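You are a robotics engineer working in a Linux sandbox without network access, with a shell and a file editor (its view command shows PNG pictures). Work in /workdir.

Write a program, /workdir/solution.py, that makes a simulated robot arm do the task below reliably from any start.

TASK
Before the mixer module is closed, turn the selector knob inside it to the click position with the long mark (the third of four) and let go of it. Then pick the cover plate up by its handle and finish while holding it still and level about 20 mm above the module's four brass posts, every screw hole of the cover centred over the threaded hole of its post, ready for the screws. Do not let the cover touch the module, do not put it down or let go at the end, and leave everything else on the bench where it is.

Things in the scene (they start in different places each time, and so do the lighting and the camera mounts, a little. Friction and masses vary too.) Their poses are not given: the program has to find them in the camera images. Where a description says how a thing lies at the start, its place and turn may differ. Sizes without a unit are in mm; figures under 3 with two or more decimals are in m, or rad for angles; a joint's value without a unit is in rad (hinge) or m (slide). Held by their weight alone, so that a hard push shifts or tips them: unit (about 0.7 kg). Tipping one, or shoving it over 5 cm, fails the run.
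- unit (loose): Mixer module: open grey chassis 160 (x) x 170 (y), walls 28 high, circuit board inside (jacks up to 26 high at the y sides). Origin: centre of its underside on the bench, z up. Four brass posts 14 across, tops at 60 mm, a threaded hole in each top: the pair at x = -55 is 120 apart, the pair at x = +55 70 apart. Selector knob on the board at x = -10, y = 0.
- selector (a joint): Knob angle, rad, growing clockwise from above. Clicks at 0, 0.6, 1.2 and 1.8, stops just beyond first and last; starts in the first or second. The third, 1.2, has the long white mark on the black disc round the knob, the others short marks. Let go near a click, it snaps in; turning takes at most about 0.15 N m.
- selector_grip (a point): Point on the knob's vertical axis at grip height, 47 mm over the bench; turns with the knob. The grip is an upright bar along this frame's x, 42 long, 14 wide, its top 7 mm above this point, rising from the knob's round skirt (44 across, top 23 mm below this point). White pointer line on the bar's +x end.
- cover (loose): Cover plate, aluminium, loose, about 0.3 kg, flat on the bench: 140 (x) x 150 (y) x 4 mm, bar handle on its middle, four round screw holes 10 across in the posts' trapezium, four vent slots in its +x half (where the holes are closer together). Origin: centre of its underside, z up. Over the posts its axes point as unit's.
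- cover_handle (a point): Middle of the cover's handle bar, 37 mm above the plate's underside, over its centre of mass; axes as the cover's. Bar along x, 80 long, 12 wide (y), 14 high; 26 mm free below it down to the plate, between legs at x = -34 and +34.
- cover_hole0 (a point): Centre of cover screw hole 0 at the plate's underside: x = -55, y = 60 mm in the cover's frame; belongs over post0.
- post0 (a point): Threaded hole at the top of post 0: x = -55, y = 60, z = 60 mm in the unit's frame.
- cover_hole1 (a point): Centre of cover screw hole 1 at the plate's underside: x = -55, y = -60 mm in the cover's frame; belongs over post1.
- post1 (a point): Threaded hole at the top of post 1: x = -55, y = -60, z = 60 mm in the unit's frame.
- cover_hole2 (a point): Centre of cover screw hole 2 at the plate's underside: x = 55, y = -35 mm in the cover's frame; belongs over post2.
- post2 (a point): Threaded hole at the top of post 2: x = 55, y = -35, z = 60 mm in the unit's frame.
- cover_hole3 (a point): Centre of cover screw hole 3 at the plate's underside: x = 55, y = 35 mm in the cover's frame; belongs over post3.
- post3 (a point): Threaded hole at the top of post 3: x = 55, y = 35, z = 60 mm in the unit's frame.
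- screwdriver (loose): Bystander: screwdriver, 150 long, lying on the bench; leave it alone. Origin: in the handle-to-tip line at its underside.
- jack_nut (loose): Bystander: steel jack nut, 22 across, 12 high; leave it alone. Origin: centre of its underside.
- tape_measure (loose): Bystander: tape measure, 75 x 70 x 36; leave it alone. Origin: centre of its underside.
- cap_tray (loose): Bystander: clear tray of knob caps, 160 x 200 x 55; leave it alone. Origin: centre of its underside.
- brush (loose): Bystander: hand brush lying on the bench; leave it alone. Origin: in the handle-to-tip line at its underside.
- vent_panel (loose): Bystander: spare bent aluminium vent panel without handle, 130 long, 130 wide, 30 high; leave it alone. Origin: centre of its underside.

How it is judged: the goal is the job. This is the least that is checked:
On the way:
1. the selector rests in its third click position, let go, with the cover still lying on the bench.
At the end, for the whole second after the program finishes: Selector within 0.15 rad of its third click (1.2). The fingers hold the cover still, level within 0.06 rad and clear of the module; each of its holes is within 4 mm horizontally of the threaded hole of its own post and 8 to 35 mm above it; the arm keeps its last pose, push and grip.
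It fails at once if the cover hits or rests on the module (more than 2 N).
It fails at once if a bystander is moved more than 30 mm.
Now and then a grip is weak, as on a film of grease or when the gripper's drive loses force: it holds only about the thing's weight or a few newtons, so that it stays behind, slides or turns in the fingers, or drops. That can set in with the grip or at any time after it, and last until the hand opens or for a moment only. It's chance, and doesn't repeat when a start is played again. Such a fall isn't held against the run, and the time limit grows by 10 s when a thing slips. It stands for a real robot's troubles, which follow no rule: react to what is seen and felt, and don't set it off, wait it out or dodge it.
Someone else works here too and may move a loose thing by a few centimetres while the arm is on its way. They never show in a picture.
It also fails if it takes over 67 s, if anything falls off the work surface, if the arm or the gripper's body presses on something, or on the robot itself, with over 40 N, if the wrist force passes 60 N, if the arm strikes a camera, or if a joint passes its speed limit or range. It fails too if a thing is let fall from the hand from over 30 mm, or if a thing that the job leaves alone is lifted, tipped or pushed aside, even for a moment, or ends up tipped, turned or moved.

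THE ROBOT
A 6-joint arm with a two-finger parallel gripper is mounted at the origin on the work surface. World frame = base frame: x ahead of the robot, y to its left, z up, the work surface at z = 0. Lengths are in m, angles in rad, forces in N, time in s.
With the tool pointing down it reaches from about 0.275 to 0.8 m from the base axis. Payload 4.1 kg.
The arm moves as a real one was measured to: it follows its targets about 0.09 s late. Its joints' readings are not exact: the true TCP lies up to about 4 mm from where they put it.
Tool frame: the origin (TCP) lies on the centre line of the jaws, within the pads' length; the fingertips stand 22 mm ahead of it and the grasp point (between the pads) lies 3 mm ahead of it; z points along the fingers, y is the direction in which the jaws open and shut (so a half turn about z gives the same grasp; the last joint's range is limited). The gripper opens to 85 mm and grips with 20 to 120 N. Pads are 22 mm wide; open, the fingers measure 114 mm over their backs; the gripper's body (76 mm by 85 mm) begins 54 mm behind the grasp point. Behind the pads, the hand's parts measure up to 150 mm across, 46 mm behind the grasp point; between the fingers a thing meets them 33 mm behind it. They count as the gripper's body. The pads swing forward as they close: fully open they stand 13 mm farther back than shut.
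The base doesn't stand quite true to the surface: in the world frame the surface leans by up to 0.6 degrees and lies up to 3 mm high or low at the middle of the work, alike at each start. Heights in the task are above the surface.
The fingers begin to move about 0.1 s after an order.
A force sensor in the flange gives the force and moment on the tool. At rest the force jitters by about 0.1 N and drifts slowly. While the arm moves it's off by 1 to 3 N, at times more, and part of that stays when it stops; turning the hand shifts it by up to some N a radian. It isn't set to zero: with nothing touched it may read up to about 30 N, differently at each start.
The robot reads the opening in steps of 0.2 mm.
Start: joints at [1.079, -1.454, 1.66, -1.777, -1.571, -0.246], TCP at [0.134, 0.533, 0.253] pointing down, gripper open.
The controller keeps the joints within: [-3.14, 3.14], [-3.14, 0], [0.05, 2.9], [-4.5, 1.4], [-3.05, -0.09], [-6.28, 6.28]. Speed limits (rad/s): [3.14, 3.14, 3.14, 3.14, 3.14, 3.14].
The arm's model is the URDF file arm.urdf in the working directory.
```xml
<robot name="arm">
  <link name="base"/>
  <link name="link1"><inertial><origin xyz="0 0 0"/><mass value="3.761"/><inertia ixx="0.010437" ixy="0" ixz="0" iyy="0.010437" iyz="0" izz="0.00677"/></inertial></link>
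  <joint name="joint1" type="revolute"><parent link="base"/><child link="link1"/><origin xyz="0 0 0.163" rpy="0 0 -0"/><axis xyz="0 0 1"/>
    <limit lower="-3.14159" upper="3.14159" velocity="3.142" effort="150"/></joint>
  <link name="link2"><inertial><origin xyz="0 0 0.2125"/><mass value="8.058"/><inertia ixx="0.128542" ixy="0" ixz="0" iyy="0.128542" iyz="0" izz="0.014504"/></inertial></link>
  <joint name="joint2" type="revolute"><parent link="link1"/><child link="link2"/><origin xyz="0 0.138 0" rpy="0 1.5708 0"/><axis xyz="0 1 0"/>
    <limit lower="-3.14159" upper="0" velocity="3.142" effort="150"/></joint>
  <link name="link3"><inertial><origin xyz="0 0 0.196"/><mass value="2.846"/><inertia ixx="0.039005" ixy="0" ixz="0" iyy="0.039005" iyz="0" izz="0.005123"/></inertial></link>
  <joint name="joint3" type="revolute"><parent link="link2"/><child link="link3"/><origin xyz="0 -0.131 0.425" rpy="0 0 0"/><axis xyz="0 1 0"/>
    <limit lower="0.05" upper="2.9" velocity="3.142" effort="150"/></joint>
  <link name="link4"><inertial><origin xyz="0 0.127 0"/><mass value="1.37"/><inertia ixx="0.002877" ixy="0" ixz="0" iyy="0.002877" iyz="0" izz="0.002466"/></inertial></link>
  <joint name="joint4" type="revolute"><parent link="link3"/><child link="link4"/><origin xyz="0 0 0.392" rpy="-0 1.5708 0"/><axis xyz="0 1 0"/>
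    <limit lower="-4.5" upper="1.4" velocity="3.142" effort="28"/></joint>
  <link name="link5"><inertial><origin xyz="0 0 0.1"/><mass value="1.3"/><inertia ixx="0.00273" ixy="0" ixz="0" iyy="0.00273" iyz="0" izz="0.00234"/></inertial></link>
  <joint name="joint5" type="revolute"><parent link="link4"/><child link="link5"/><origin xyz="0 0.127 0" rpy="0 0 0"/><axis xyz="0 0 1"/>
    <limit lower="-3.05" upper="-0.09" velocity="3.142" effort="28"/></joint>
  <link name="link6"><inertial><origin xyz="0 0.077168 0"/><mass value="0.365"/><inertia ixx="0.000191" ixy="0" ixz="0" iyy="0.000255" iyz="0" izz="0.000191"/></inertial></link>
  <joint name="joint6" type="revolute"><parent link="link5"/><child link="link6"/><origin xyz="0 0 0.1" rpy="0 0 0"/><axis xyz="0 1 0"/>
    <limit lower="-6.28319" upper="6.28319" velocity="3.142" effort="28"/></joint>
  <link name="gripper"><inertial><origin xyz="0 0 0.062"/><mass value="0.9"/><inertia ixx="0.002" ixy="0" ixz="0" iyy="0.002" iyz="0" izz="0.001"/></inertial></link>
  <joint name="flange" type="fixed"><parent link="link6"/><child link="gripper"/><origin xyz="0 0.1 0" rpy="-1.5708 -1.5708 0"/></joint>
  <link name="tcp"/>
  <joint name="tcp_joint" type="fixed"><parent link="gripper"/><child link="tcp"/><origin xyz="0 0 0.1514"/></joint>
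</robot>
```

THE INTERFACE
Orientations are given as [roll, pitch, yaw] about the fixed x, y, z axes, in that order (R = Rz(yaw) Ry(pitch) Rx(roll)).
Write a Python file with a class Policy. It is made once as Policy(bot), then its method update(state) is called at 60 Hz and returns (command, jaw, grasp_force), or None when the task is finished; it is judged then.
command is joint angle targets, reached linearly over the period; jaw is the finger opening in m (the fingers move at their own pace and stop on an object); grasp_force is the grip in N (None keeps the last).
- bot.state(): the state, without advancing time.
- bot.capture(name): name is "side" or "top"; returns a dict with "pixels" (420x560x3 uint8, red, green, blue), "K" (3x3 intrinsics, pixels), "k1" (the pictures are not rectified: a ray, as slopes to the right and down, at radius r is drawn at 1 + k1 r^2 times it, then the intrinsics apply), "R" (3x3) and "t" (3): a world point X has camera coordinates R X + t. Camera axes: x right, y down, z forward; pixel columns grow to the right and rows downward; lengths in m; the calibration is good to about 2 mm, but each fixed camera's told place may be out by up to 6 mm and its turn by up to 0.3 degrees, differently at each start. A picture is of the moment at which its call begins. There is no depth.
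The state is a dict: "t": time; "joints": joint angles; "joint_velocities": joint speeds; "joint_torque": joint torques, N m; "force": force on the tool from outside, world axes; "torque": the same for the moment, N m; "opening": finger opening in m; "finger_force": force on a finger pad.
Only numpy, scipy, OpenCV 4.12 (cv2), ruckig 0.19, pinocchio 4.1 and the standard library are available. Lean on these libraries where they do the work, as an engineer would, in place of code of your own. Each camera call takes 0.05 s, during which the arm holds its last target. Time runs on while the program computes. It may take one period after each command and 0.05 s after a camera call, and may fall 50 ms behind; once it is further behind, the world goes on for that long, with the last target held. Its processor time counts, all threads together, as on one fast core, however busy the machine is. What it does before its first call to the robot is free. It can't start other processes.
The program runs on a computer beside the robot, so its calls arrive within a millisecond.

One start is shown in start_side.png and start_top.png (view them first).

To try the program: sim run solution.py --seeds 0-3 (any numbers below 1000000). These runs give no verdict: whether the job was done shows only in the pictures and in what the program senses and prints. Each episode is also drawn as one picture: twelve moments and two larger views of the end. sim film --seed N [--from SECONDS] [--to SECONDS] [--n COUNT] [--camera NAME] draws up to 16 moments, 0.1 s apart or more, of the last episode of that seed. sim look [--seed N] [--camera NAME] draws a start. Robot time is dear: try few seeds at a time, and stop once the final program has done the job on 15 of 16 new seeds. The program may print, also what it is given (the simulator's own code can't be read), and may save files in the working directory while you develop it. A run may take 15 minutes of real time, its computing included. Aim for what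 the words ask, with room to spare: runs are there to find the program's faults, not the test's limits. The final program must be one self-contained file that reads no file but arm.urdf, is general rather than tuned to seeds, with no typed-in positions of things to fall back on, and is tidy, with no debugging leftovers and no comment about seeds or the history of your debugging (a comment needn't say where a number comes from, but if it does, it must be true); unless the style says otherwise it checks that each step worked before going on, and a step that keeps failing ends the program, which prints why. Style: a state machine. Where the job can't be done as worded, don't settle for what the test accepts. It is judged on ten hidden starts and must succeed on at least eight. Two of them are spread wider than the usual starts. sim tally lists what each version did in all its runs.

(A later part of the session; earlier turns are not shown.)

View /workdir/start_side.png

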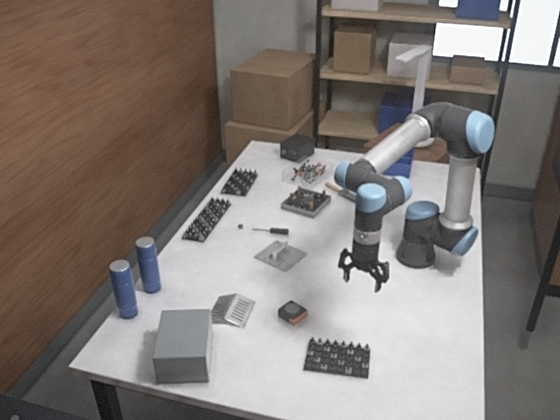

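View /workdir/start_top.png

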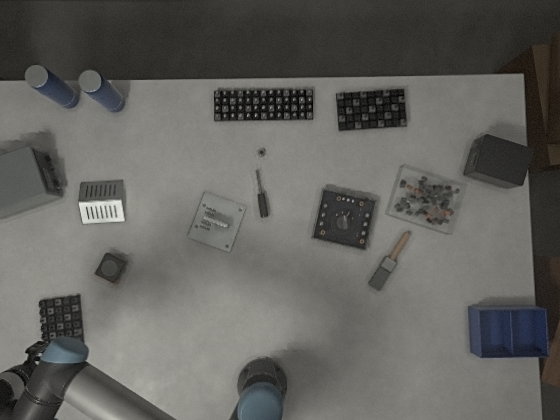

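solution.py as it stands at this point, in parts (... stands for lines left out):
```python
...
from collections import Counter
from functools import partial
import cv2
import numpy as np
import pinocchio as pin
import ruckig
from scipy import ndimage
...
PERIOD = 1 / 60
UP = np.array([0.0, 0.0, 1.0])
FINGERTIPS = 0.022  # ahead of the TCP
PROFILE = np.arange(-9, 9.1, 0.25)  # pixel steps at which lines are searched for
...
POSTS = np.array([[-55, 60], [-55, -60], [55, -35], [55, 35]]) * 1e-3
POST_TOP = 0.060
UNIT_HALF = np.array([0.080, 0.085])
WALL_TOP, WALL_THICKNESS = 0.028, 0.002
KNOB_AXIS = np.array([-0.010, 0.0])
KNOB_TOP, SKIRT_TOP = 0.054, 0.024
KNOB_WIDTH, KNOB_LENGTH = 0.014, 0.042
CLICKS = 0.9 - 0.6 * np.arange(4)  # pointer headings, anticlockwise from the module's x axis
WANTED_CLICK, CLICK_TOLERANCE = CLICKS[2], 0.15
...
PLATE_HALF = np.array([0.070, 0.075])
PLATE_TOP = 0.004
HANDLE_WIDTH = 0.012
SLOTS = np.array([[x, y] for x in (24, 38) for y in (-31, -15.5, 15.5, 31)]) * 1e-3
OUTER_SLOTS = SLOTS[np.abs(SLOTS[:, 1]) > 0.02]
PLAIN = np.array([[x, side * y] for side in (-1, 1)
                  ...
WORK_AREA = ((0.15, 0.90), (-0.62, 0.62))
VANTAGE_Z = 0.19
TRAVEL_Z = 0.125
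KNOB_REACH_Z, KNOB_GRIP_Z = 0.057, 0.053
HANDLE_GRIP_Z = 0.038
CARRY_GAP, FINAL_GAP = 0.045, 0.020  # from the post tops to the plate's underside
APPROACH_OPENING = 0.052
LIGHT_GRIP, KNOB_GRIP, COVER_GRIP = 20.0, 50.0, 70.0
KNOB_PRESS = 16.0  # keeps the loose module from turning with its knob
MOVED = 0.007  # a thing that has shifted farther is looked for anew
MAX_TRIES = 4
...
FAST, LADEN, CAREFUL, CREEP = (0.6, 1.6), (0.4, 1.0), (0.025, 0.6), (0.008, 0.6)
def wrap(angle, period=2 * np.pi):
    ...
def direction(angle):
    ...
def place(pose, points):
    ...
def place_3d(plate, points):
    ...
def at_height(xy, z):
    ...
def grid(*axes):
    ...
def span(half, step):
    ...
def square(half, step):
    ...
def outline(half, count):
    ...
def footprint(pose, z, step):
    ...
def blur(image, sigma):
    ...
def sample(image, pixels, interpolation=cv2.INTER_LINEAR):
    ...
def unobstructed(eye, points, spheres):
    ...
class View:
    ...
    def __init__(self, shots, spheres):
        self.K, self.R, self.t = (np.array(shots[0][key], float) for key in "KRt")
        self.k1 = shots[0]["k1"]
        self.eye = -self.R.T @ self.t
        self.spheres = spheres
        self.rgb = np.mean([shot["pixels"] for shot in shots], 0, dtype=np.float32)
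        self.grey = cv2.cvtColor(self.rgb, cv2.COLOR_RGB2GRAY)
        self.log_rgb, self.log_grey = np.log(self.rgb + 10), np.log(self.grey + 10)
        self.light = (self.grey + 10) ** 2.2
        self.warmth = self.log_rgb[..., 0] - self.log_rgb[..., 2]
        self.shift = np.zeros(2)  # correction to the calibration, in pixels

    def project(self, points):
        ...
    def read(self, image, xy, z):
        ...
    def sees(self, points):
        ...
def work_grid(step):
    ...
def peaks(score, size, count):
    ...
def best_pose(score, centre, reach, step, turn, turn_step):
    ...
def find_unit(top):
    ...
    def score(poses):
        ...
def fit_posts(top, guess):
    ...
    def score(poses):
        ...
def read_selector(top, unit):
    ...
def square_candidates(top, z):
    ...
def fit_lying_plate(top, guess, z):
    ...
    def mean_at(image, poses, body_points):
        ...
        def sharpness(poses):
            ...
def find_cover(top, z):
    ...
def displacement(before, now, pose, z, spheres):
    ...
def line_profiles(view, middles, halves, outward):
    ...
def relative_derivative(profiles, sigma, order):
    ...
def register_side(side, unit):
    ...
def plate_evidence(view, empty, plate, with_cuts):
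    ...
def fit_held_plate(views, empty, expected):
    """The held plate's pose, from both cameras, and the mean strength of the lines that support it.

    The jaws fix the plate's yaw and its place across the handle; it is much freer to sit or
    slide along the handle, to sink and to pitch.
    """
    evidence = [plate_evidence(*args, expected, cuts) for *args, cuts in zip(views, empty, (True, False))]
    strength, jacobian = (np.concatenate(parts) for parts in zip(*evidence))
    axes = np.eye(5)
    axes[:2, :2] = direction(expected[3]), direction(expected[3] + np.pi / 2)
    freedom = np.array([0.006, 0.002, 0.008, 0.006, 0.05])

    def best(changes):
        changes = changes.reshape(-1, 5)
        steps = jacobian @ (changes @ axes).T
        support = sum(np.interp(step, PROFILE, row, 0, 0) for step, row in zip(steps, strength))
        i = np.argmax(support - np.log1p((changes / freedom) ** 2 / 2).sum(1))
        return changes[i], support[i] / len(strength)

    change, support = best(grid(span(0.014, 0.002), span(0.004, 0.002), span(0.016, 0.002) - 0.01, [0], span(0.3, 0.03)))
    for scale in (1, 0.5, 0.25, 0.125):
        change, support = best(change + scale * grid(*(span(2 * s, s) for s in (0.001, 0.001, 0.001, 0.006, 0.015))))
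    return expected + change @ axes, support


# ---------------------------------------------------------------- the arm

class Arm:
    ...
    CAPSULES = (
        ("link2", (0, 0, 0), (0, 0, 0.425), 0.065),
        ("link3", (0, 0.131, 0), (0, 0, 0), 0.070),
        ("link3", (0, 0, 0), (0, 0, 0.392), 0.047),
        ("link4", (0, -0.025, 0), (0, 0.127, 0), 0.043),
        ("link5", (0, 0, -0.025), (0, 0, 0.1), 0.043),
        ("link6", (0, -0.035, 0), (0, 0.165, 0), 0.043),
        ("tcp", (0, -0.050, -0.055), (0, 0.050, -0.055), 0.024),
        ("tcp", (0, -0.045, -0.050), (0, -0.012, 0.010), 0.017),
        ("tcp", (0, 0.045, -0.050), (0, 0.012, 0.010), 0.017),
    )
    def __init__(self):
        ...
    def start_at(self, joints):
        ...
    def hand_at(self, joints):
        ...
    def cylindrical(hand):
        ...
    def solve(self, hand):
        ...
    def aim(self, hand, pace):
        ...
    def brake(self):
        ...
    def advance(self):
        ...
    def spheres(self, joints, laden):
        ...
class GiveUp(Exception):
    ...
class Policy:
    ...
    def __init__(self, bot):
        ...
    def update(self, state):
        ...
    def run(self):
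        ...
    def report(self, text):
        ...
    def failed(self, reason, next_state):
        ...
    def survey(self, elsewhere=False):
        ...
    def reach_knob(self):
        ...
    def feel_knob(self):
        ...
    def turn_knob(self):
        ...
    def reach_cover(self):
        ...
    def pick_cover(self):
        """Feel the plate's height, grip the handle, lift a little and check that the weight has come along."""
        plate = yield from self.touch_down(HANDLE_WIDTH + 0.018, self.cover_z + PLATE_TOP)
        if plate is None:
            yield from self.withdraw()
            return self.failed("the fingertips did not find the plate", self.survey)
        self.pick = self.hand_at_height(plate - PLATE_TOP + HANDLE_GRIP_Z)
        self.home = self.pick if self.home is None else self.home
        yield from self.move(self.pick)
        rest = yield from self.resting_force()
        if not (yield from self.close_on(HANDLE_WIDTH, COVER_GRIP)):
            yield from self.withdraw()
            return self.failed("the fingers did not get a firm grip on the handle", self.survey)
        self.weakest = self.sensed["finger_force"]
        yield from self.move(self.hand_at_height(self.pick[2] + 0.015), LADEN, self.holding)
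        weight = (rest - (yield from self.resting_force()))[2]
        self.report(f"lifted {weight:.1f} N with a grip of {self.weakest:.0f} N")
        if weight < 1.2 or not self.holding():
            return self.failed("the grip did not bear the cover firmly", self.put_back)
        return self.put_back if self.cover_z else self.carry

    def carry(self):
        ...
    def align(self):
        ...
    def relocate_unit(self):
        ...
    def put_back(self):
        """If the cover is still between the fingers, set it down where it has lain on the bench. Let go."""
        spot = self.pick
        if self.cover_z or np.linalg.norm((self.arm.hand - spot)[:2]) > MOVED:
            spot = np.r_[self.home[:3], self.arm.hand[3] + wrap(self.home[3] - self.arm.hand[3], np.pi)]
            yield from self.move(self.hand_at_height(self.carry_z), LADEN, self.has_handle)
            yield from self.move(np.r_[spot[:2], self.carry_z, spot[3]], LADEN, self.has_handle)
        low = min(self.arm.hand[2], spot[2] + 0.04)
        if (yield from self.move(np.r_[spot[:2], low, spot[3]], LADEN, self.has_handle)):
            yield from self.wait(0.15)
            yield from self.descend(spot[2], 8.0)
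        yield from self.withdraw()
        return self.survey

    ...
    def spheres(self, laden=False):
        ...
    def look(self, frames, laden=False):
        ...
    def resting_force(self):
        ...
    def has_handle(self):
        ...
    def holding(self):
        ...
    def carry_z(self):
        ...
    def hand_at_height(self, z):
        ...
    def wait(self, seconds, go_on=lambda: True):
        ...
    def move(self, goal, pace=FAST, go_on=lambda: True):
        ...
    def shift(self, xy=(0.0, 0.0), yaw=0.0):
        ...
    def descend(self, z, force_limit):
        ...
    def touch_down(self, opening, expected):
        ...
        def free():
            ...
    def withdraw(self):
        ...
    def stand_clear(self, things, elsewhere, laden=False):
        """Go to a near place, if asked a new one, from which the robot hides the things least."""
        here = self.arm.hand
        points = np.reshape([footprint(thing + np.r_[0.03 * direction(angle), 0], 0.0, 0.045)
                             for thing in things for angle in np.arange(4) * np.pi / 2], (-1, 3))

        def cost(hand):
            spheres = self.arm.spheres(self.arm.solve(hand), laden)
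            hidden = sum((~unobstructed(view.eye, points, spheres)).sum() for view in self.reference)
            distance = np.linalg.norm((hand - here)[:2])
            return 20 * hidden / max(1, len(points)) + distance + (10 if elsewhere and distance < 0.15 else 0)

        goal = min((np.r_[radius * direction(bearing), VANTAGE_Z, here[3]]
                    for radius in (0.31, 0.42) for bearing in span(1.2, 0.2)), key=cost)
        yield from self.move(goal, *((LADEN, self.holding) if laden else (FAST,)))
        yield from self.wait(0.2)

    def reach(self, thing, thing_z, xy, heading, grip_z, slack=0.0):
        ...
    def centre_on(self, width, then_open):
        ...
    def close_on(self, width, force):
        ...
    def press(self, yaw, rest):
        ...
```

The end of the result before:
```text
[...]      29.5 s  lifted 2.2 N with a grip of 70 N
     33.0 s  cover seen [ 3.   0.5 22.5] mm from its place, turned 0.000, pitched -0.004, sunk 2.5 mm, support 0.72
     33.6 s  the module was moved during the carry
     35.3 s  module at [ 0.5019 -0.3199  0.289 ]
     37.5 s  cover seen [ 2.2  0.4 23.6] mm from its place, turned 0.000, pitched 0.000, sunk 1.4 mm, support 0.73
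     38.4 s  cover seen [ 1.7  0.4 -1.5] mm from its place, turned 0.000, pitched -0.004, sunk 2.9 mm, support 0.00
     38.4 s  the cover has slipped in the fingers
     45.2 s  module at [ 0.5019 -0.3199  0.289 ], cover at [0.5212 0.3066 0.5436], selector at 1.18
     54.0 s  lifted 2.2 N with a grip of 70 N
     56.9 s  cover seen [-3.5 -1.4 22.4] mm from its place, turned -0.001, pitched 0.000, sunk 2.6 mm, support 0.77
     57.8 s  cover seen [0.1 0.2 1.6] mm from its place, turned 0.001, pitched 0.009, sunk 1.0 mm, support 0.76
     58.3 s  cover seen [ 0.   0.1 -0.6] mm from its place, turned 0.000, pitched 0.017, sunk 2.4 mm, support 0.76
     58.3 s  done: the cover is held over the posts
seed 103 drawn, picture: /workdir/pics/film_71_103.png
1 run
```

```bash
cd /workdir; python3 - <<'E'
s=open('solution.py').read()
def rep(a,b):
    global s
    assert s.count(a)==1,a
    s=s.replace(a,b)
rep("spot = np.r_[self.home[:3], self.arm.hand[3] + wrap(self.home[3] - self.arm.hand[3], np.pi)]","spot = self.home")
rep("weight < 1.2","weight < 0.6")
rep("        self.light =","        self.light =")
rep("""    evidence = [plate_evidence(*args, expected, cuts) for *args, cuts in zip(views, empty, (True, False))]
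""","""    evidence = (plate_evidence(views[0], empty[0], expected, with_cuts=True),
                plate_evidence(views[1], empty[1], expected, with_cuts=False))
""")
rep("""    change, support = best(grid(span(0.014, 0.002), span(0.004, 0.002), span(0.016, 0.002) - 0.01, [0], span(0.3, 0.03)))
""","""    change, support = best(grid(span(0.014, 0.002), span(0.004, 0.002), span(0.016, 0.002) - 0.01,
                                [0], span(0.3, 0.03)))
""")
rep("""        yield from self.move(goal, *((LADEN, self.holding) if laden else (FAST,)))
""","""        yield from (self.move(goal, LADEN, self.holding) if laden else self.move(goal))
""")
open('solution.py','w').write(s)
E
awk 'length>120' solution.py; sed -n 1,365p solution.py
```

```bash
cd /workdir; sim run solution.py --seeds 200-207
```

```text
"""Set the mixer module's selector, then hold the cover plate ready over the module's posts.

The top camera finds the module and the cover. Feeling the knob with the fingers ties the
camera's coordinates to the arm's. Both cameras then steer the held cover over the posts.

Planar poses are (x, y, yaw), hand poses (x, y, z, yaw) with the tool pointing down, and
plate poses (x, y, z, yaw, pitch). Units are m, rad, N and s.
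"""
from collections import Counter
from functools import partial

import cv2
import numpy as np
import pinocchio as pin
import ruckig
from scipy import ndimage

cv2.setNumThreads(1)

PERIOD = 1 / 60
UP = np.array([0.0, 0.0, 1.0])
FINGERTIPS = 0.022  # ahead of the TCP
PROFILE = np.arange(-9, 9.1, 0.25)  # pixel steps at which lines are searched for

# The module, in its own frame.
POSTS = np.array([[-55, 60], [-55, -60], [55, -35], [55, 35]]) * 1e-3
POST_TOP = 0.060
UNIT_HALF = np.array([0.080, 0.085])
WALL_TOP, WALL_THICKNESS = 0.028, 0.002
KNOB_AXIS = np.array([-0.010, 0.0])
KNOB_TOP, SKIRT_TOP = 0.054, 0.024
KNOB_WIDTH, KNOB_LENGTH = 0.014, 0.042
CLICKS = 0.9 - 0.6 * np.arange(4)  # pointer headings, anticlockwise from the module's x axis
WANTED_CLICK, CLICK_TOLERANCE = CLICKS[2], 0.15

# The cover, in its own frame. Its screw holes lie as the posts do.
PLATE_HALF = np.array([0.070, 0.075])
PLATE_TOP = 0.004
HANDLE_WIDTH = 0.012
SLOTS = np.array([[x, y] for x in (24, 38) for y in (-31, -15.5, 15.5, 31)]) * 1e-3
OUTER_SLOTS = SLOTS[np.abs(SLOTS[:, 1]) > 0.02]
PLAIN = np.array([[x, side * y] for side in (-1, 1)
                  for x, y in ((55, 60), (25, 60), (0, 60), (-25, 60), (-55, 35), (-30, 40))]) * 1e-3

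# How the job is done. Heights are those of the TCP.
WORK_AREA = ((0.15, 0.90), (-0.62, 0.62))
VANTAGE_Z = 0.19
TRAVEL_Z = 0.125
KNOB_REACH_Z, KNOB_GRIP_Z = 0.057, 0.053
HANDLE_GRIP_Z = 0.038
CARRY_GAP, FINAL_GAP = 0.045, 0.020  # from the post tops to the plate's underside
APPROACH_OPENING = 0.052
LIGHT_GRIP, KNOB_GRIP, COVER_GRIP = 20.0, 50.0, 70.0
KNOB_PRESS = 16.0  # keeps the loose module from turning with its knob
MOVED = 0.007  # a thing that has shifted farther is looked for anew
MAX_TRIES = 4

# Speed and acceleration limits of the TCP.
FAST, LADEN, CAREFUL, CREEP = (0.6, 1.6), (0.4, 1.0), (0.025, 0.6), (0.008, 0.6)


# ---------------------------------------------------------------- geometry

def wrap(angle, period=2 * np.pi):
    return (angle + period / 2) % period - period / 2


def direction(angle):
    return np.array([np.cos(angle), np.sin(angle)])


def place(pose, points):
    """Points (..., 2) of a body, in the world, for one planar pose or for each of many."""
    points = np.asarray(points)
    x, y, yaw = (np.reshape(v, np.shape(v) + (1,) * (points.ndim - 1)) for v in np.asarray(pose).T)
    c, s = np.cos(yaw), np.sin(yaw)
    return np.stack([x + c * points[..., 0] - s * points[..., 1],
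                     y + s * points[..., 0] + c * points[..., 1]], -1)


def place_3d(plate, points):
    return points @ pin.rpy.rpyToMatrix(0.0, plate[4], plate[3]).T + plate[:3]


def at_height(xy, z):
    return np.concatenate([xy, np.broadcast_to(z, xy.shape[:-1])[..., None]], -1)


def grid(*axes):
    return np.stack(np.meshgrid(*axes, indexing="ij"), -1)


def span(half, step):
    return np.arange(-round(half / step), round(half / step) + 1) * step


def square(half, step):
    return grid(span(half, step), span(half, step))


def outline(half, count):
    """Points along the four sides of a rectangle, and their outward normals."""
    normals = np.repeat([[1, 0], [0, 1], [-1, 0], [0, -1]], count, 0)
    along = np.tile((np.arange(count) + 0.5) / count * 1.9 - 0.95, 4)
    return (normals + along[:, None] * normals[:, ::-1]) * half, normals


def footprint(pose, z, step):
    """World points that cover the module or the plate and a rim of bench round it."""
    return at_height(place(pose, square(0.09, step).reshape(-1, 2)), z)


# ---------------------------------------------------------------- pictures

def blur(image, sigma):
    return cv2.GaussianBlur(image, (0, 0), sigma)


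def sample(image, pixels, interpolation=cv2.INTER_LINEAR):
    """Image values at (column, row) positions given as an array of any shape."""
    flat = pixels.reshape(-1, 2).astype(np.float32)
    block = np.concatenate([flat, np.zeros((-len(flat) % 512, 2), np.float32)]).reshape(-1, 512, 2)
    values = cv2.remap(image, block, None, interpolation, borderMode=cv2.BORDER_REPLICATE)
    return values.reshape(-1, *image.shape[2:])[:len(flat)].reshape(pixels.shape[:-1] + image.shape[2:])


def unobstructed(eye, points, spheres):
    """Which points are seen from the eye past the spheres (x, y, z, radius)."""
    rays = points - eye
    lengths = np.linalg.norm(rays, axis=1, keepdims=True)
    centres = spheres[:, :3] - eye
    along = rays / lengths @ centres.T
    hit = ((centres ** 2).sum(1) - along ** 2 < spheres[:, 3] ** 2) & (along < lengths)
    return ~hit.any(1)


class View:
    """The mean of a few pictures from one camera, with the spheres that the robot then filled."""

    def __init__(self, shots, spheres):
        self.K, self.R, self.t = (np.array(shots[0][key], float) for key in "KRt")
        self.k1 = shots[0]["k1"]
        self.eye = -self.R.T @ self.t
        self.spheres = spheres
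        self.rgb = np.mean([shot["pixels"] for shot in shots], 0, dtype=np.float32)
        self.grey = cv2.cvtColor(self.rgb, cv2.COLOR_RGB2GRAY)
        self.log_rgb, self.log_grey = np.log(self.rgb + 10), np.log(self.grey + 10)
        self.light = (self.grey + 10) ** 2.2
        self.warmth = self.log_rgb[..., 0] - self.log_rgb[..., 2]
        self.shift = np.zeros(2)  # correction to the calibration, in pixels

    def project(self, points):
        p = points @ self.R.T + self.t
        slopes = p[..., :2] / p[..., 2:]
        slopes *= 1 + self.k1 * (slopes ** 2).sum(-1, keepdims=True)
        return slopes * np.diag(self.K)[:2] + self.K[:2, 2] + self.shift

    def read(self, image, xy, z):
        return sample(image, self.project(at_height(xy, z)), cv2.INTER_CUBIC)

    def sees(self, points):
        return unobstructed(self.eye, points, self.spheres)


def work_grid(step):
    return grid(*(np.arange(low, high, step) for low, high in WORK_AREA))


def peaks(score, size, count):
    cells = np.argwhere(score == ndimage.maximum_filter(score, size))
    return [tuple(cell) for cell in cells[np.argsort(-score[tuple(cells.T)])[:count]]]


def best_pose(score, centre, reach, step, turn, turn_step):
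    """The best planar pose on a grid round the centre, and its score."""
    poses = centre + grid(span(reach, step), span(reach, step), span(turn, turn_step)).reshape(-1, 3)
    values = score(poses)
    return poses[values.argmax()], values.max()


# ---------------------------------------------------------------- things on the bench

def find_unit(top):
    """The module's planar pose, or None: a dark patch with four brass spots laid out as the posts."""
    cells = work_grid(0.005)
    grey = top.read(top.grey, cells, WALL_TOP)
    dark = blur((grey < 0.65 * np.median(grey)).astype(np.float32), 9)
    brass = blur(top.warmth, 1.3) - blur(top.warmth, 5)

    def score(poses):
        values = sample(brass, top.project(at_height(place(poses, POSTS), POST_TOP)))
        return values.min(-1) + values.mean(-1)

    guesses = [best_pose(score, np.r_[cells[cell], 0], 0.024, 0.004, np.pi, 0.07) for cell in peaks(dark, 15, 6)]
    fits = [(*fit_posts(top, guess), brassiness) for guess, brassiness in guesses if brassiness > 0.08]
    pose, match, _ = max(fits, key=lambda fit: fit[1] + fit[2], default=(None, 0, 0))
    return pose if match > 0.4 else None


def fit_posts(top, guess):
    """Refine the module's pose on the post tops, bright rings round dark holes."""
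    step = 0.0005
    radius = np.linalg.norm(square(0.007, step), axis=-1)
    disc = (radius <= 0.007).astype(np.float32)
    ring = np.exp(-0.5 * ((radius - 0.0048) / 0.002) ** 2).astype(np.float32)
    red = top.rgb[..., 0].copy()
    centres = place(guess, POSTS)
    matches = [cv2.matchTemplate(top.read(red, centre + square(0.026, step), POST_TOP), ring,
                                 cv2.TM_CCOEFF_NORMED, mask=disc) for centre in centres]

    def score(poses):
        cells = (place(poses, POSTS) - centres) / step + len(matches[0]) // 2
        return np.mean([sample(match, cells[:, i, ::-1]) for i, match in enumerate(matches)], 0)

    pose, _ = best_pose(score, guess, 0.014, 0.001, 0.08, 0.01)
    return best_pose(score, pose, 0.001, 0.0001, 0.012, 0.001)


def read_selector(top, unit):
    """Heading of the knob's white pointer line in the module's frame, or None."""
    headings = span(1.2, 0.02)
    poses = np.c_[np.tile(place(unit, KNOB_AXIS), (len(headings), 1)), unit[2] + headings]
    lines = grid(np.arange(0.006, 0.019, 0.001), [-0.0045, 0, 0.0045])
    grey = top.read(top.grey, place(poses, lines), KNOB_TOP)
    ridge = (grey[..., 1] - grey[..., ::2].max(-1)).mean(1)
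    return headings[ridge.argmax()] if ridge.max() > 10 else None


def square_candidates(top, z):
    """Planar poses, up to a quarter turn, at which straight edges form a square of the plate's size."""
    step, pad = 0.005, 25
    cells = work_grid(step / 2)
    flat = blur(top.read(top.log_rgb, cells, z), 0.7)
    gx, gy = (cv2.Sobel(flat, cv2.CV_32F, *order, scale=1 / 8) for order in ((0, 1), (1, 0)))
    xx, yy, xy = (gx * gx).sum(2), (gy * gy).sum(2), (gx * gy).sum(2)
    cos2, sin2 = (blur(part / (xx + yy + 0.02 ** 2), 1.0)[::2, ::2] for part in (xx - yy, 2 * xy))
    rows, columns = cos2.shape
    side = np.c_[np.full(14, PLATE_HALF.mean()), np.linspace(-0.065, 0.065, 14)]
    yaws = np.arange(0, np.pi / 2, np.pi / 48, dtype=np.float32)
    scores = []
    for yaw in yaws:
        facing = np.pad(cos2 * np.cos(2 * yaw) + sin2 * np.sin(2 * yaw), pad)
        sides = []
        for quarter in range(4):
            shifts = np.rint(place([0, 0, yaw + quarter * np.pi / 2], side) / step).astype(int) + pad
            sides.append((-1) ** quarter * sum(facing[i:i + rows, j:j + columns] for i, j in shifts))
        scores.append(np.mean(sides, 0) + np.min(sides, 0))
    scores = np.array(scores)
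    return [np.r_[cells[2 * i, 2 * j], yaws[scores[:, i, j].argmax()]] for i, j in peaks(scores.max(0), 9, 10)]


def fit_lying_plate(top, guess, z):
    """The best (pose, score) near a guess: sharp outline, holes and slots in place, plain elsewhere."""
    step = 0.001
    flat = top.read(top.log_rgb, place(guess, square(0.11, step)), z)
    edges = []
    for axis in (0, 1):
        slope = ndimage.uniform_filter1d(np.gradient(blur(flat, 1.0), axis=axis), 13, axis=1 - axis)
        energy = blur((slope ** 2).sum(2), 2.2)
        edges.append(np.sqrt(energy / (energy + 0.015 ** 2)))
    grey = flat.mean(2)
    detail = np.sqrt(blur((blur(grey, 1.0) - blur(grey, 4.0)) ** 2, 2.5))
    detail /= detail + 0.02
    points, normals = outline(PLATE_HALF, 12)

    def mean_at(image, poses, body_points):
        return sample(image, (place(poses, body_points) / step + len(flat) // 2)[..., ::-1]).mean(-1)

    fits = []
    for quarter in (0, 1):
        def sharpness(poses):
            return np.mean([mean_at(edges[axis ^ quarter], poses, points[normals[:, axis] != 0])
                            for axis in (0, 1)], 0)

        pose, _ = best_pose(sharpness, np.array([0, 0, quarter * np.pi / 2]), 0.012, 0.002, 0.1, 0.02)
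        pose, sharp = best_pose(sharpness, pose, 0.002, 0.0005, 0.02, 0.004)
        for turned in (pose, pose + [0, 0, np.pi]):
            cuts = (mean_at(detail, turned, POSTS) + mean_at(detail, turned, OUTER_SLOTS)) / 2
            score = sharp + cuts - mean_at(detail, turned, PLAIN)
            fits.append((np.r_[place(guess, turned[:2]), wrap(guess[2] + turned[2])], score))
    return max(fits, key=lambda fit: fit[1])


def find_cover(top, z):
    """The planar pose of the cover lying with its underside at height z, or None."""
    fits = [fit_lying_plate(top, guess, z + PLATE_TOP) for guess in square_candidates(top, z + PLATE_TOP)]
    pose, score = max(fits, key=lambda fit: fit[1])
    return pose if score > 1.17 else None


def displacement(before, now, pose, z, spheres):
    """How far the thing at a planar pose has shifted between two looks, by both cameras."""
    points = footprint(pose, z, 0.004)
    shifts = square(0.048, 0.003).reshape(-1, 2)
    agreement = 0
    for old, new in zip(before, now):
        seen = points[old.sees(points) & unobstructed(new.eye, points, spheres)]
        if len(seen) < 100:
            continue
        old_detail, new_detail = (blur(view.log_grey, 0.8) - blur(view.log_grey, 3) for view in (old, new))
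        centre = seen.mean(0)
        pixel_shifts = old.project(centre + at_height(shifts, 0.0)) - old.project(centre)
        pixels = old.project(seen)
        a, b = sample(old_detail, pixels - pixel_shifts[:, None]), sample(new_detail, pixels)
        agreement += len(seen) * (a @ b) / np.linalg.norm(a, axis=1) / np.linalg.norm(b)
    return np.linalg.norm(shifts[np.argmax(agreement)])


# ---------------------------------------------------------------- the cover in the hand

def line_profiles(view, middles, halves, outward):
    """Linear brightness at the PROFILE pixel steps across short world lines, and the steps' direction."""
    a, b = view.project(middles - halves), view.project(middles + halves)
    normals = (b - a)[:, ::-1] * [1, -1] / np.linalg.norm(b - a, axis=1, keepdims=True)
    normals *= np.sign(((view.project(middles + 0.01 * outward) - (a + b) / 2) * normals).sum(1, keepdims=True))
    pixels = np.linspace(a, b, 7, axis=1)[:, None] + PROFILE[:, None, None] * normals[:, None, None]
    return sample(view.light, pixels, cv2.INTER_CUBIC).mean(2), normals


def relative_derivative(profiles, sigma, order):
    return ndimage.gaussian_filter1d(profiles, sigma, order=order) / ndimage.gaussian_filter1d(profiles, 12)


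def register_side(side, unit):
    """The pixel shift that makes the side camera agree with the top one about the module's pose."""
    points, normals = outline(UNIT_HALF, 16)
    outward = at_height(place([0, 0, unit[2]], normals), 0.0)
    rim = at_height(place(unit, points), WALL_TOP)
    near = ((side.eye - rim) * outward).sum(1) > 0
    foot = rim[near] * [1, 1, 0]
    rim[near] -= WALL_THICKNESS * outward[near]
    outward = np.r_[outward, outward[near]]
    profiles, normals = line_profiles(side, np.r_[rim, foot], 0.005 * np.cross(outward, UP), outward)
    rise = ndimage.gaussian_filter1d(profiles, 2, order=1)
    rise /= np.abs(rise).max(1, keepdims=True)
    shifts = square(7, 0.1).reshape(-1, 2)
    edges = np.mean([np.interp(shifts @ normal, PROFILE, row) for normal, row in zip(normals, rise)], 0)
    shafts = np.concatenate([at_height(place(unit, POSTS), z) for z in (0.025, 0.035, 0.045, 0.055)])
    brass = sample(side.warmth, side.project(shafts) + shifts[:, None]).mean(1)
    return shifts[(edges + 0.5 * brass / np.ptp(brass)).argmax()]


def plate_evidence(view, empty, plate, with_cuts):
    """Evidence for the plate's visible edges, holes and slots near an expected plate pose.

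    Returns for each short line its strength at the PROFILE steps, and the steps that the line
    moves per unit of pose. Edges that the view without the plate shows too are discounted.
    """
    points, normals = outline(PLATE_HALF, 8)
    lengths = [0.008] * len(points)
    weights = [0.5 if with_cuts else 1.0] * len(points)
    edge_count = len(points)
    if with_cuts:
        points = np.r_[points, POSTS, POSTS, SLOTS]
        normals = np.r_[normals, [[1, 0]] * len(POSTS), [[0, 1]] * (len(POSTS) + len(SLOTS))]
        lengths += [0.002] * 2 * len(POSTS) + [0.005] * len(SLOTS)
        weights += [5.0] * 2 * len(POSTS) + [2.0] * len(SLOTS)
    cut = np.arange(len(points)) >= edge_count
    points = at_height(points, PLATE_TOP)
    outward = place_3d(plate, at_height(normals, 0.0)) - plate[:3]
    facing = ((view.eye - plate[:3]) * outward).sum(1) > 0
    points[facing, 2] = 0.0
    points[cut, 2] = PLATE_TOP / 2
    middles = place_3d(plate, points)
    halves = np.c_[lengths] * np.cross(outward, place_3d(plate, UP) - plate[:3])
```

```text
seed 200: ran (30.96 s, 0.59 s of it while the program computed)
  peaks (forces smoothed over 0.04 s; joint_speed as a share of its limit): {'wrist_N': 20.12, 'joint_speed': 0.86}
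  printed:
      0.0 s  module at [ 0.5655 -0.0915  0.07  ], cover at [0.6025 0.2445 1.6308], selector at -0.04
     13.2 s  knob felt [5.  7.6 0.6] mm from where it was seen
     18.1 s  module at [ 0.5645 -0.092   0.07  ], cover at [0.6025 0.2445 1.6308], selector at 1.22
     25.7 s  lifted 1.8 N with a grip of 70 N
     28.3 s  cover seen [-0.2  1.4 24.1] mm from its place, turned 0.000, pitched -0.030, sunk 0.9 mm, support 0.71
     29.1 s  cover seen [ 1.1 -0.8 -1.8] mm from its place, turned 0.001, pitched -0.007, sunk 2.6 mm, support 0.73
     29.7 s  cover seen [-0.2 -0.3 -0.1] mm from its place, turned -0.000, pitched -0.006, sunk 1.9 mm, support 0.74
     29.7 s  done: the cover is held over the posts
seed 201: ran (42.92 s, 1.13 s of it while the program computed)
  peaks (forces smoothed over 0.04 s; joint_speed as a share of its limit): {'wrist_N': 18.0, 'joint_speed': 0.75}
  printed:
      0.0 s  module at [ 0.4615 -0.252   0.35  ], cover at [0.4929 0.2628 1.8246], selector at 0.00
     14.4 s  knob felt [ 1.2 -1.4 -0.6] mm from where it was seen
     19.2 s  module at [ 0.462 -0.252  0.35 ], cover at [0.4927 0.2633 1.8246], selector at 1.22
     27.1 s  lifted 0.9 N with a grip of 15 N
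     27.1 s  the grip did not bear the cover firmly
     30.1 s  module at [ 0.462 -0.252  0.35 ], cover at [0.4943 0.2632 1.8326], selector at 1.22
     37.5 s  lifted 3.0 N with a grip of 70 N
     40.3 s  cover seen [ 0.7  0.3 25. ] mm from its place, turned 0.000, pitched 0.000, sunk -0.0 mm, support 0.70
     41.1 s  cover seen [ 0.4  0.1 -0. ] mm from its place, turned 0.000, pitched 0.000, sunk -0.0 mm, support 0.74
     41.6 s  cover seen [ 0.2  0.1 -0. ] mm from its place, turned 0.000, pitched 0.000, sunk 0.0 mm, support 0.73
     41.6 s  done: the cover is held over the posts
seed 202: ran (59.77 s, 0.93 s of it while the program computed)
  peaks (forces smoothed over 0.04 s; joint_speed as a share of its limit): {'wrist_N': 48.47, 'joint_speed': 0.81}
  printed:
      0.0 s  module at [0.5394 0.279  0.15  ], cover at [ 0.5023 -0.1783  1.3584], selector at -0.04
     12.6 s  knob felt [-2.9  3.2  4.1] mm from where it was seen
     17.7 s  module at [0.5397 0.2789 0.15  ], cover at [ 0.5023 -0.1783  1.3544], selector at 1.14
     25.9 s  lifted 2.1 N with a grip of 70 N
     28.0 s  the grip gave way during the carry
     33.9 s  module at [0.5397 0.2789 0.15  ], cover at [ 0.5022 -0.1788  1.3544], selector at 1.14
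     41.5 s  lifted 2.1 N with a grip of 70 N
     42.2 s  the grip gave way during the carry
     46.8 s  module at [0.5397 0.2789 0.15  ], cover at [ 0.5022 -0.1797  1.3559], selector at 1.14
     54.5 s  lifted 2.2 N with a grip of 70 N
     57.1 s  cover seen [ 0.   0.6 24.5] mm from its place, turned -0.001, pitched 0.000, sunk 0.5 mm, support 0.72
     57.9 s  cover seen [-1.  -0.3  0.9] mm from its place, turned 0.001, pitched -0.011, sunk -0.4 mm, support 0.75
     58.5 s  cover seen [ 0.3 -0.1  0.3] mm from its place, turned 0.000, pitched -0.002, sunk -0.3 mm, support 0.73
     58.5 s  done: the cover is held over the posts
seed 203: ran (35.31 s, 0.97 s of it while the program computed)
  peaks (forces smoothed over 0.04 s; joint_speed as a share of its limit): {'wrist_N': 17.78, 'joint_speed': 0.52}; upsets: ['unit was moved 23 mm at 1.6 s']
  printed:
      0.0 s  module at [ 0.5547  0.2852 -0.214 ], cover at [ 0.5465 -0.2648 -1.7151], selector at -0.02
      3.0 s  the knob was not where it had been seen
      4.2 s  module at [ 0.5437  0.3052 -0.214 ], cover at [ 0.5467 -0.2638 -1.7191], selector at -0.02
     16.2 s  knob felt [ 1.5 -7.3  4.3] mm from where it was seen
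     21.5 s  module at [ 0.5457  0.3053 -0.214 ], cover at [ 0.5465 -0.2648 -1.7151], selector at 1.20
     29.8 s  lifted 3.3 N with a grip of 70 N
     32.7 s  cover seen [-2.7  1.1 25.6] mm from its place, turned -0.000, pitched -0.004, sunk -0.6 mm, support 0.76
     33.5 s  cover seen [ 0.6 -0.6 -0.6] mm from its place, turned -0.000, pitched 0.000, sunk 0.0 mm, support 0.78
     34.0 s  cover seen [ 0.2 -0.3 -0.3] mm from its place, turned 0.000, pitched 0.000, sunk 0.0 mm, support 0.78
     34.0 s  done: the cover is held over the posts
seed 204: ran (31.97 s, 0.89 s of it while the program computed)
  peaks (forces smoothed over 0.04 s; joint_speed as a share of its limit): {'wrist_N': 17.4, 'joint_speed': 0.51}
  printed:
      0.0 s  module at [ 0.5998  0.2238 -0.145 ], cover at [ 0.4595 -0.235  -1.4973], selector at 0.02
     12.6 s  knob felt [-5.1  7.1  3.6] mm from where it was seen
     17.9 s  module at [ 0.6002  0.2238 -0.145 ], cover at [ 0.46   -0.235  -1.5053], selector at 1.18
     26.6 s  lifted 3.5 N with a grip of 70 N
     29.3 s  cover seen [ 1.3  1.  24.3] mm from its place, turned 0.001, pitched 0.009, sunk 0.7 mm, support 0.74
     30.1 s  cover seen [-1.3 -0.2  0.4] mm from its place, turned 0.000, pitched -0.009, sunk 0.4 mm, support 0.72
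     30.7 s  cover seen [-0.2 -0.2  0.1] mm from its place, turned 0.000, pitched -0.002, sunk 0.5 mm, support 0.71
     30.7 s  done: the cover is held over the posts
seed 205: ran (34.15 s, 0.92 s of it while the program computed)
  peaks (forces smoothed over 0.04 s; joint_speed as a share of its limit): {'wrist_N': 18.08, 'joint_speed': 0.5}; upsets: ['unit was moved 21 mm at 1.6 s']
  printed:
      0.0 s  module at [ 0.5055  0.1441 -0.249 ], cover at [ 0.5309 -0.1281 -0.3458], selector at 0.02
      3.2 s  the knob was not where it had been seen
      4.3 s  module at [ 0.5033  0.1227 -0.248 ], cover at [ 0.5309 -0.1281 -0.3498], selector at 0.02
     16.7 s  knob felt [-1.8 -0.9  2.6] mm from where it was seen
     21.6 s  module at [ 0.5052  0.1231 -0.25  ], cover at [ 0.5309 -0.1281 -0.3458], selector at 1.18
     29.3 s  lifted 2.3 N with a grip of 70 N
     31.5 s  cover seen [ 5.1 -1.1 23.4] mm from its place, turned 0.000, pitched 0.004, sunk 1.6 mm, support 0.67
     32.3 s  cover seen [-1.3  0.3 -0.4] mm from its place, turned 0.001, pitched -0.007, sunk 2.0 mm, support 0.65
     32.9 s  cover seen [-0.1  0.  -0.1] mm from its place, turned -0.000, pitched 0.004, sunk 1.9 mm, support 0.66
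     32.9 s  done: the cover is held over the posts
seed 206: ran (34.13 s, 0.84 s of it while the program computed)
  peaks (forces smoothed over 0.04 s; joint_speed as a share of its limit): {'wrist_N': 16.93, 'joint_speed': 0.63}; upsets: ['unit was moved 22 mm at 1.6 s']
  printed:
      0.0 s  module at [0.493  0.1035 0.35  ], cover at [ 0.6261 -0.205   1.0966], selector at 0.58
      3.2 s  the knob was not where it had been seen
      4.2 s  module at [0.4848 0.1242 0.347 ], cover at [ 0.6261 -0.205   1.0966], selector at 0.58
     16.7 s  knob felt [0.2 1.9 2.6] mm from where it was seen
     21.2 s  module at [0.485 0.124 0.35 ], cover at [ 0.6259 -0.2054  1.0966], selector at 1.20
     29.1 s  lifted 2.6 N with a grip of 70 N
     31.5 s  cover seen [ 0.2 -0.6 24.5] mm from its place, turned 0.002, pitched -0.002, sunk 0.5 mm, support 0.72
     32.3 s  cover seen [-1.   0.3  0.7] mm from its place, turned -0.001, pitched -0.004, sunk -0.3 mm, support 0.66
     32.8 s  cover seen [0.2 0.4 0.1] mm from its place, turned -0.000, pitched 0.000, sunk -0.0 mm, support 0.66
     32.8 s  done: the cover is held over the posts
seed 207: ran (34.83 s, 0.78 s of it while the program computed)
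  peaks (forces smoothed over 0.04 s; joint_speed as a share of its limit): {'wrist_N': 17.96, 'joint_speed': 0.73}; upsets: ['unit was moved 16 mm at 2.0 s']
  printed:
      0.0 s  module at [ 0.4648 -0.2671 -0.266 ], cover at [0.554  0.2952 1.5093], selector at 0.64
      3.7 s  the knob was not where it had been seen
      4.7 s  module at [ 0.4814 -0.2652 -0.268 ], cover at [0.554  0.2952 1.5133], selector at 0.60
     17.1 s  knob felt [ 6.7  2.2 -0.6] mm from where it was seen
     21.5 s  module at [ 0.4804 -0.2659 -0.264 ], cover at [0.554  0.2952 1.5133], selector at 1.16
     29.3 s  lifted 3.7 N with a grip of 70 N
     32.1 s  cover seen [ 1.4 -1.5 22.1] mm from its place, turned 0.000, pitched -0.015, sunk 2.9 mm, support 0.65
     33.0 s  cover seen [-0.4  1.9  2. ] mm from its place, turned 0.000, pitched -0.004, sunk 0.9 mm, support 0.61
     33.5 s  cover seen [0.4 0.7 1. ] mm from its place, turned 0.000, pitched -0.002, sunk 0.9 mm, support 0.59
     33.5 s  done: the cover is held over the posts
seed 200 drawn, picture: /workdir/pics/film_79_200.png
seed 201 drawn, picture: /workdir/pics/film_79_201.png
seed 202 drawn, picture: /workdir/pics/film_79_202.png
seed 203 drawn, picture: /workdir/pics/film_79_203.png
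seed 204 drawn, picture: /workdir/pics/film_79_204.png
seed 205 drawn, picture: /workdir/pics/film_79_205.png
seed 206 drawn, picture: /workdir/pics/film_79_206.png
seed 207 drawn, picture: /workdir/pics/film_79_207.png
8 run
```

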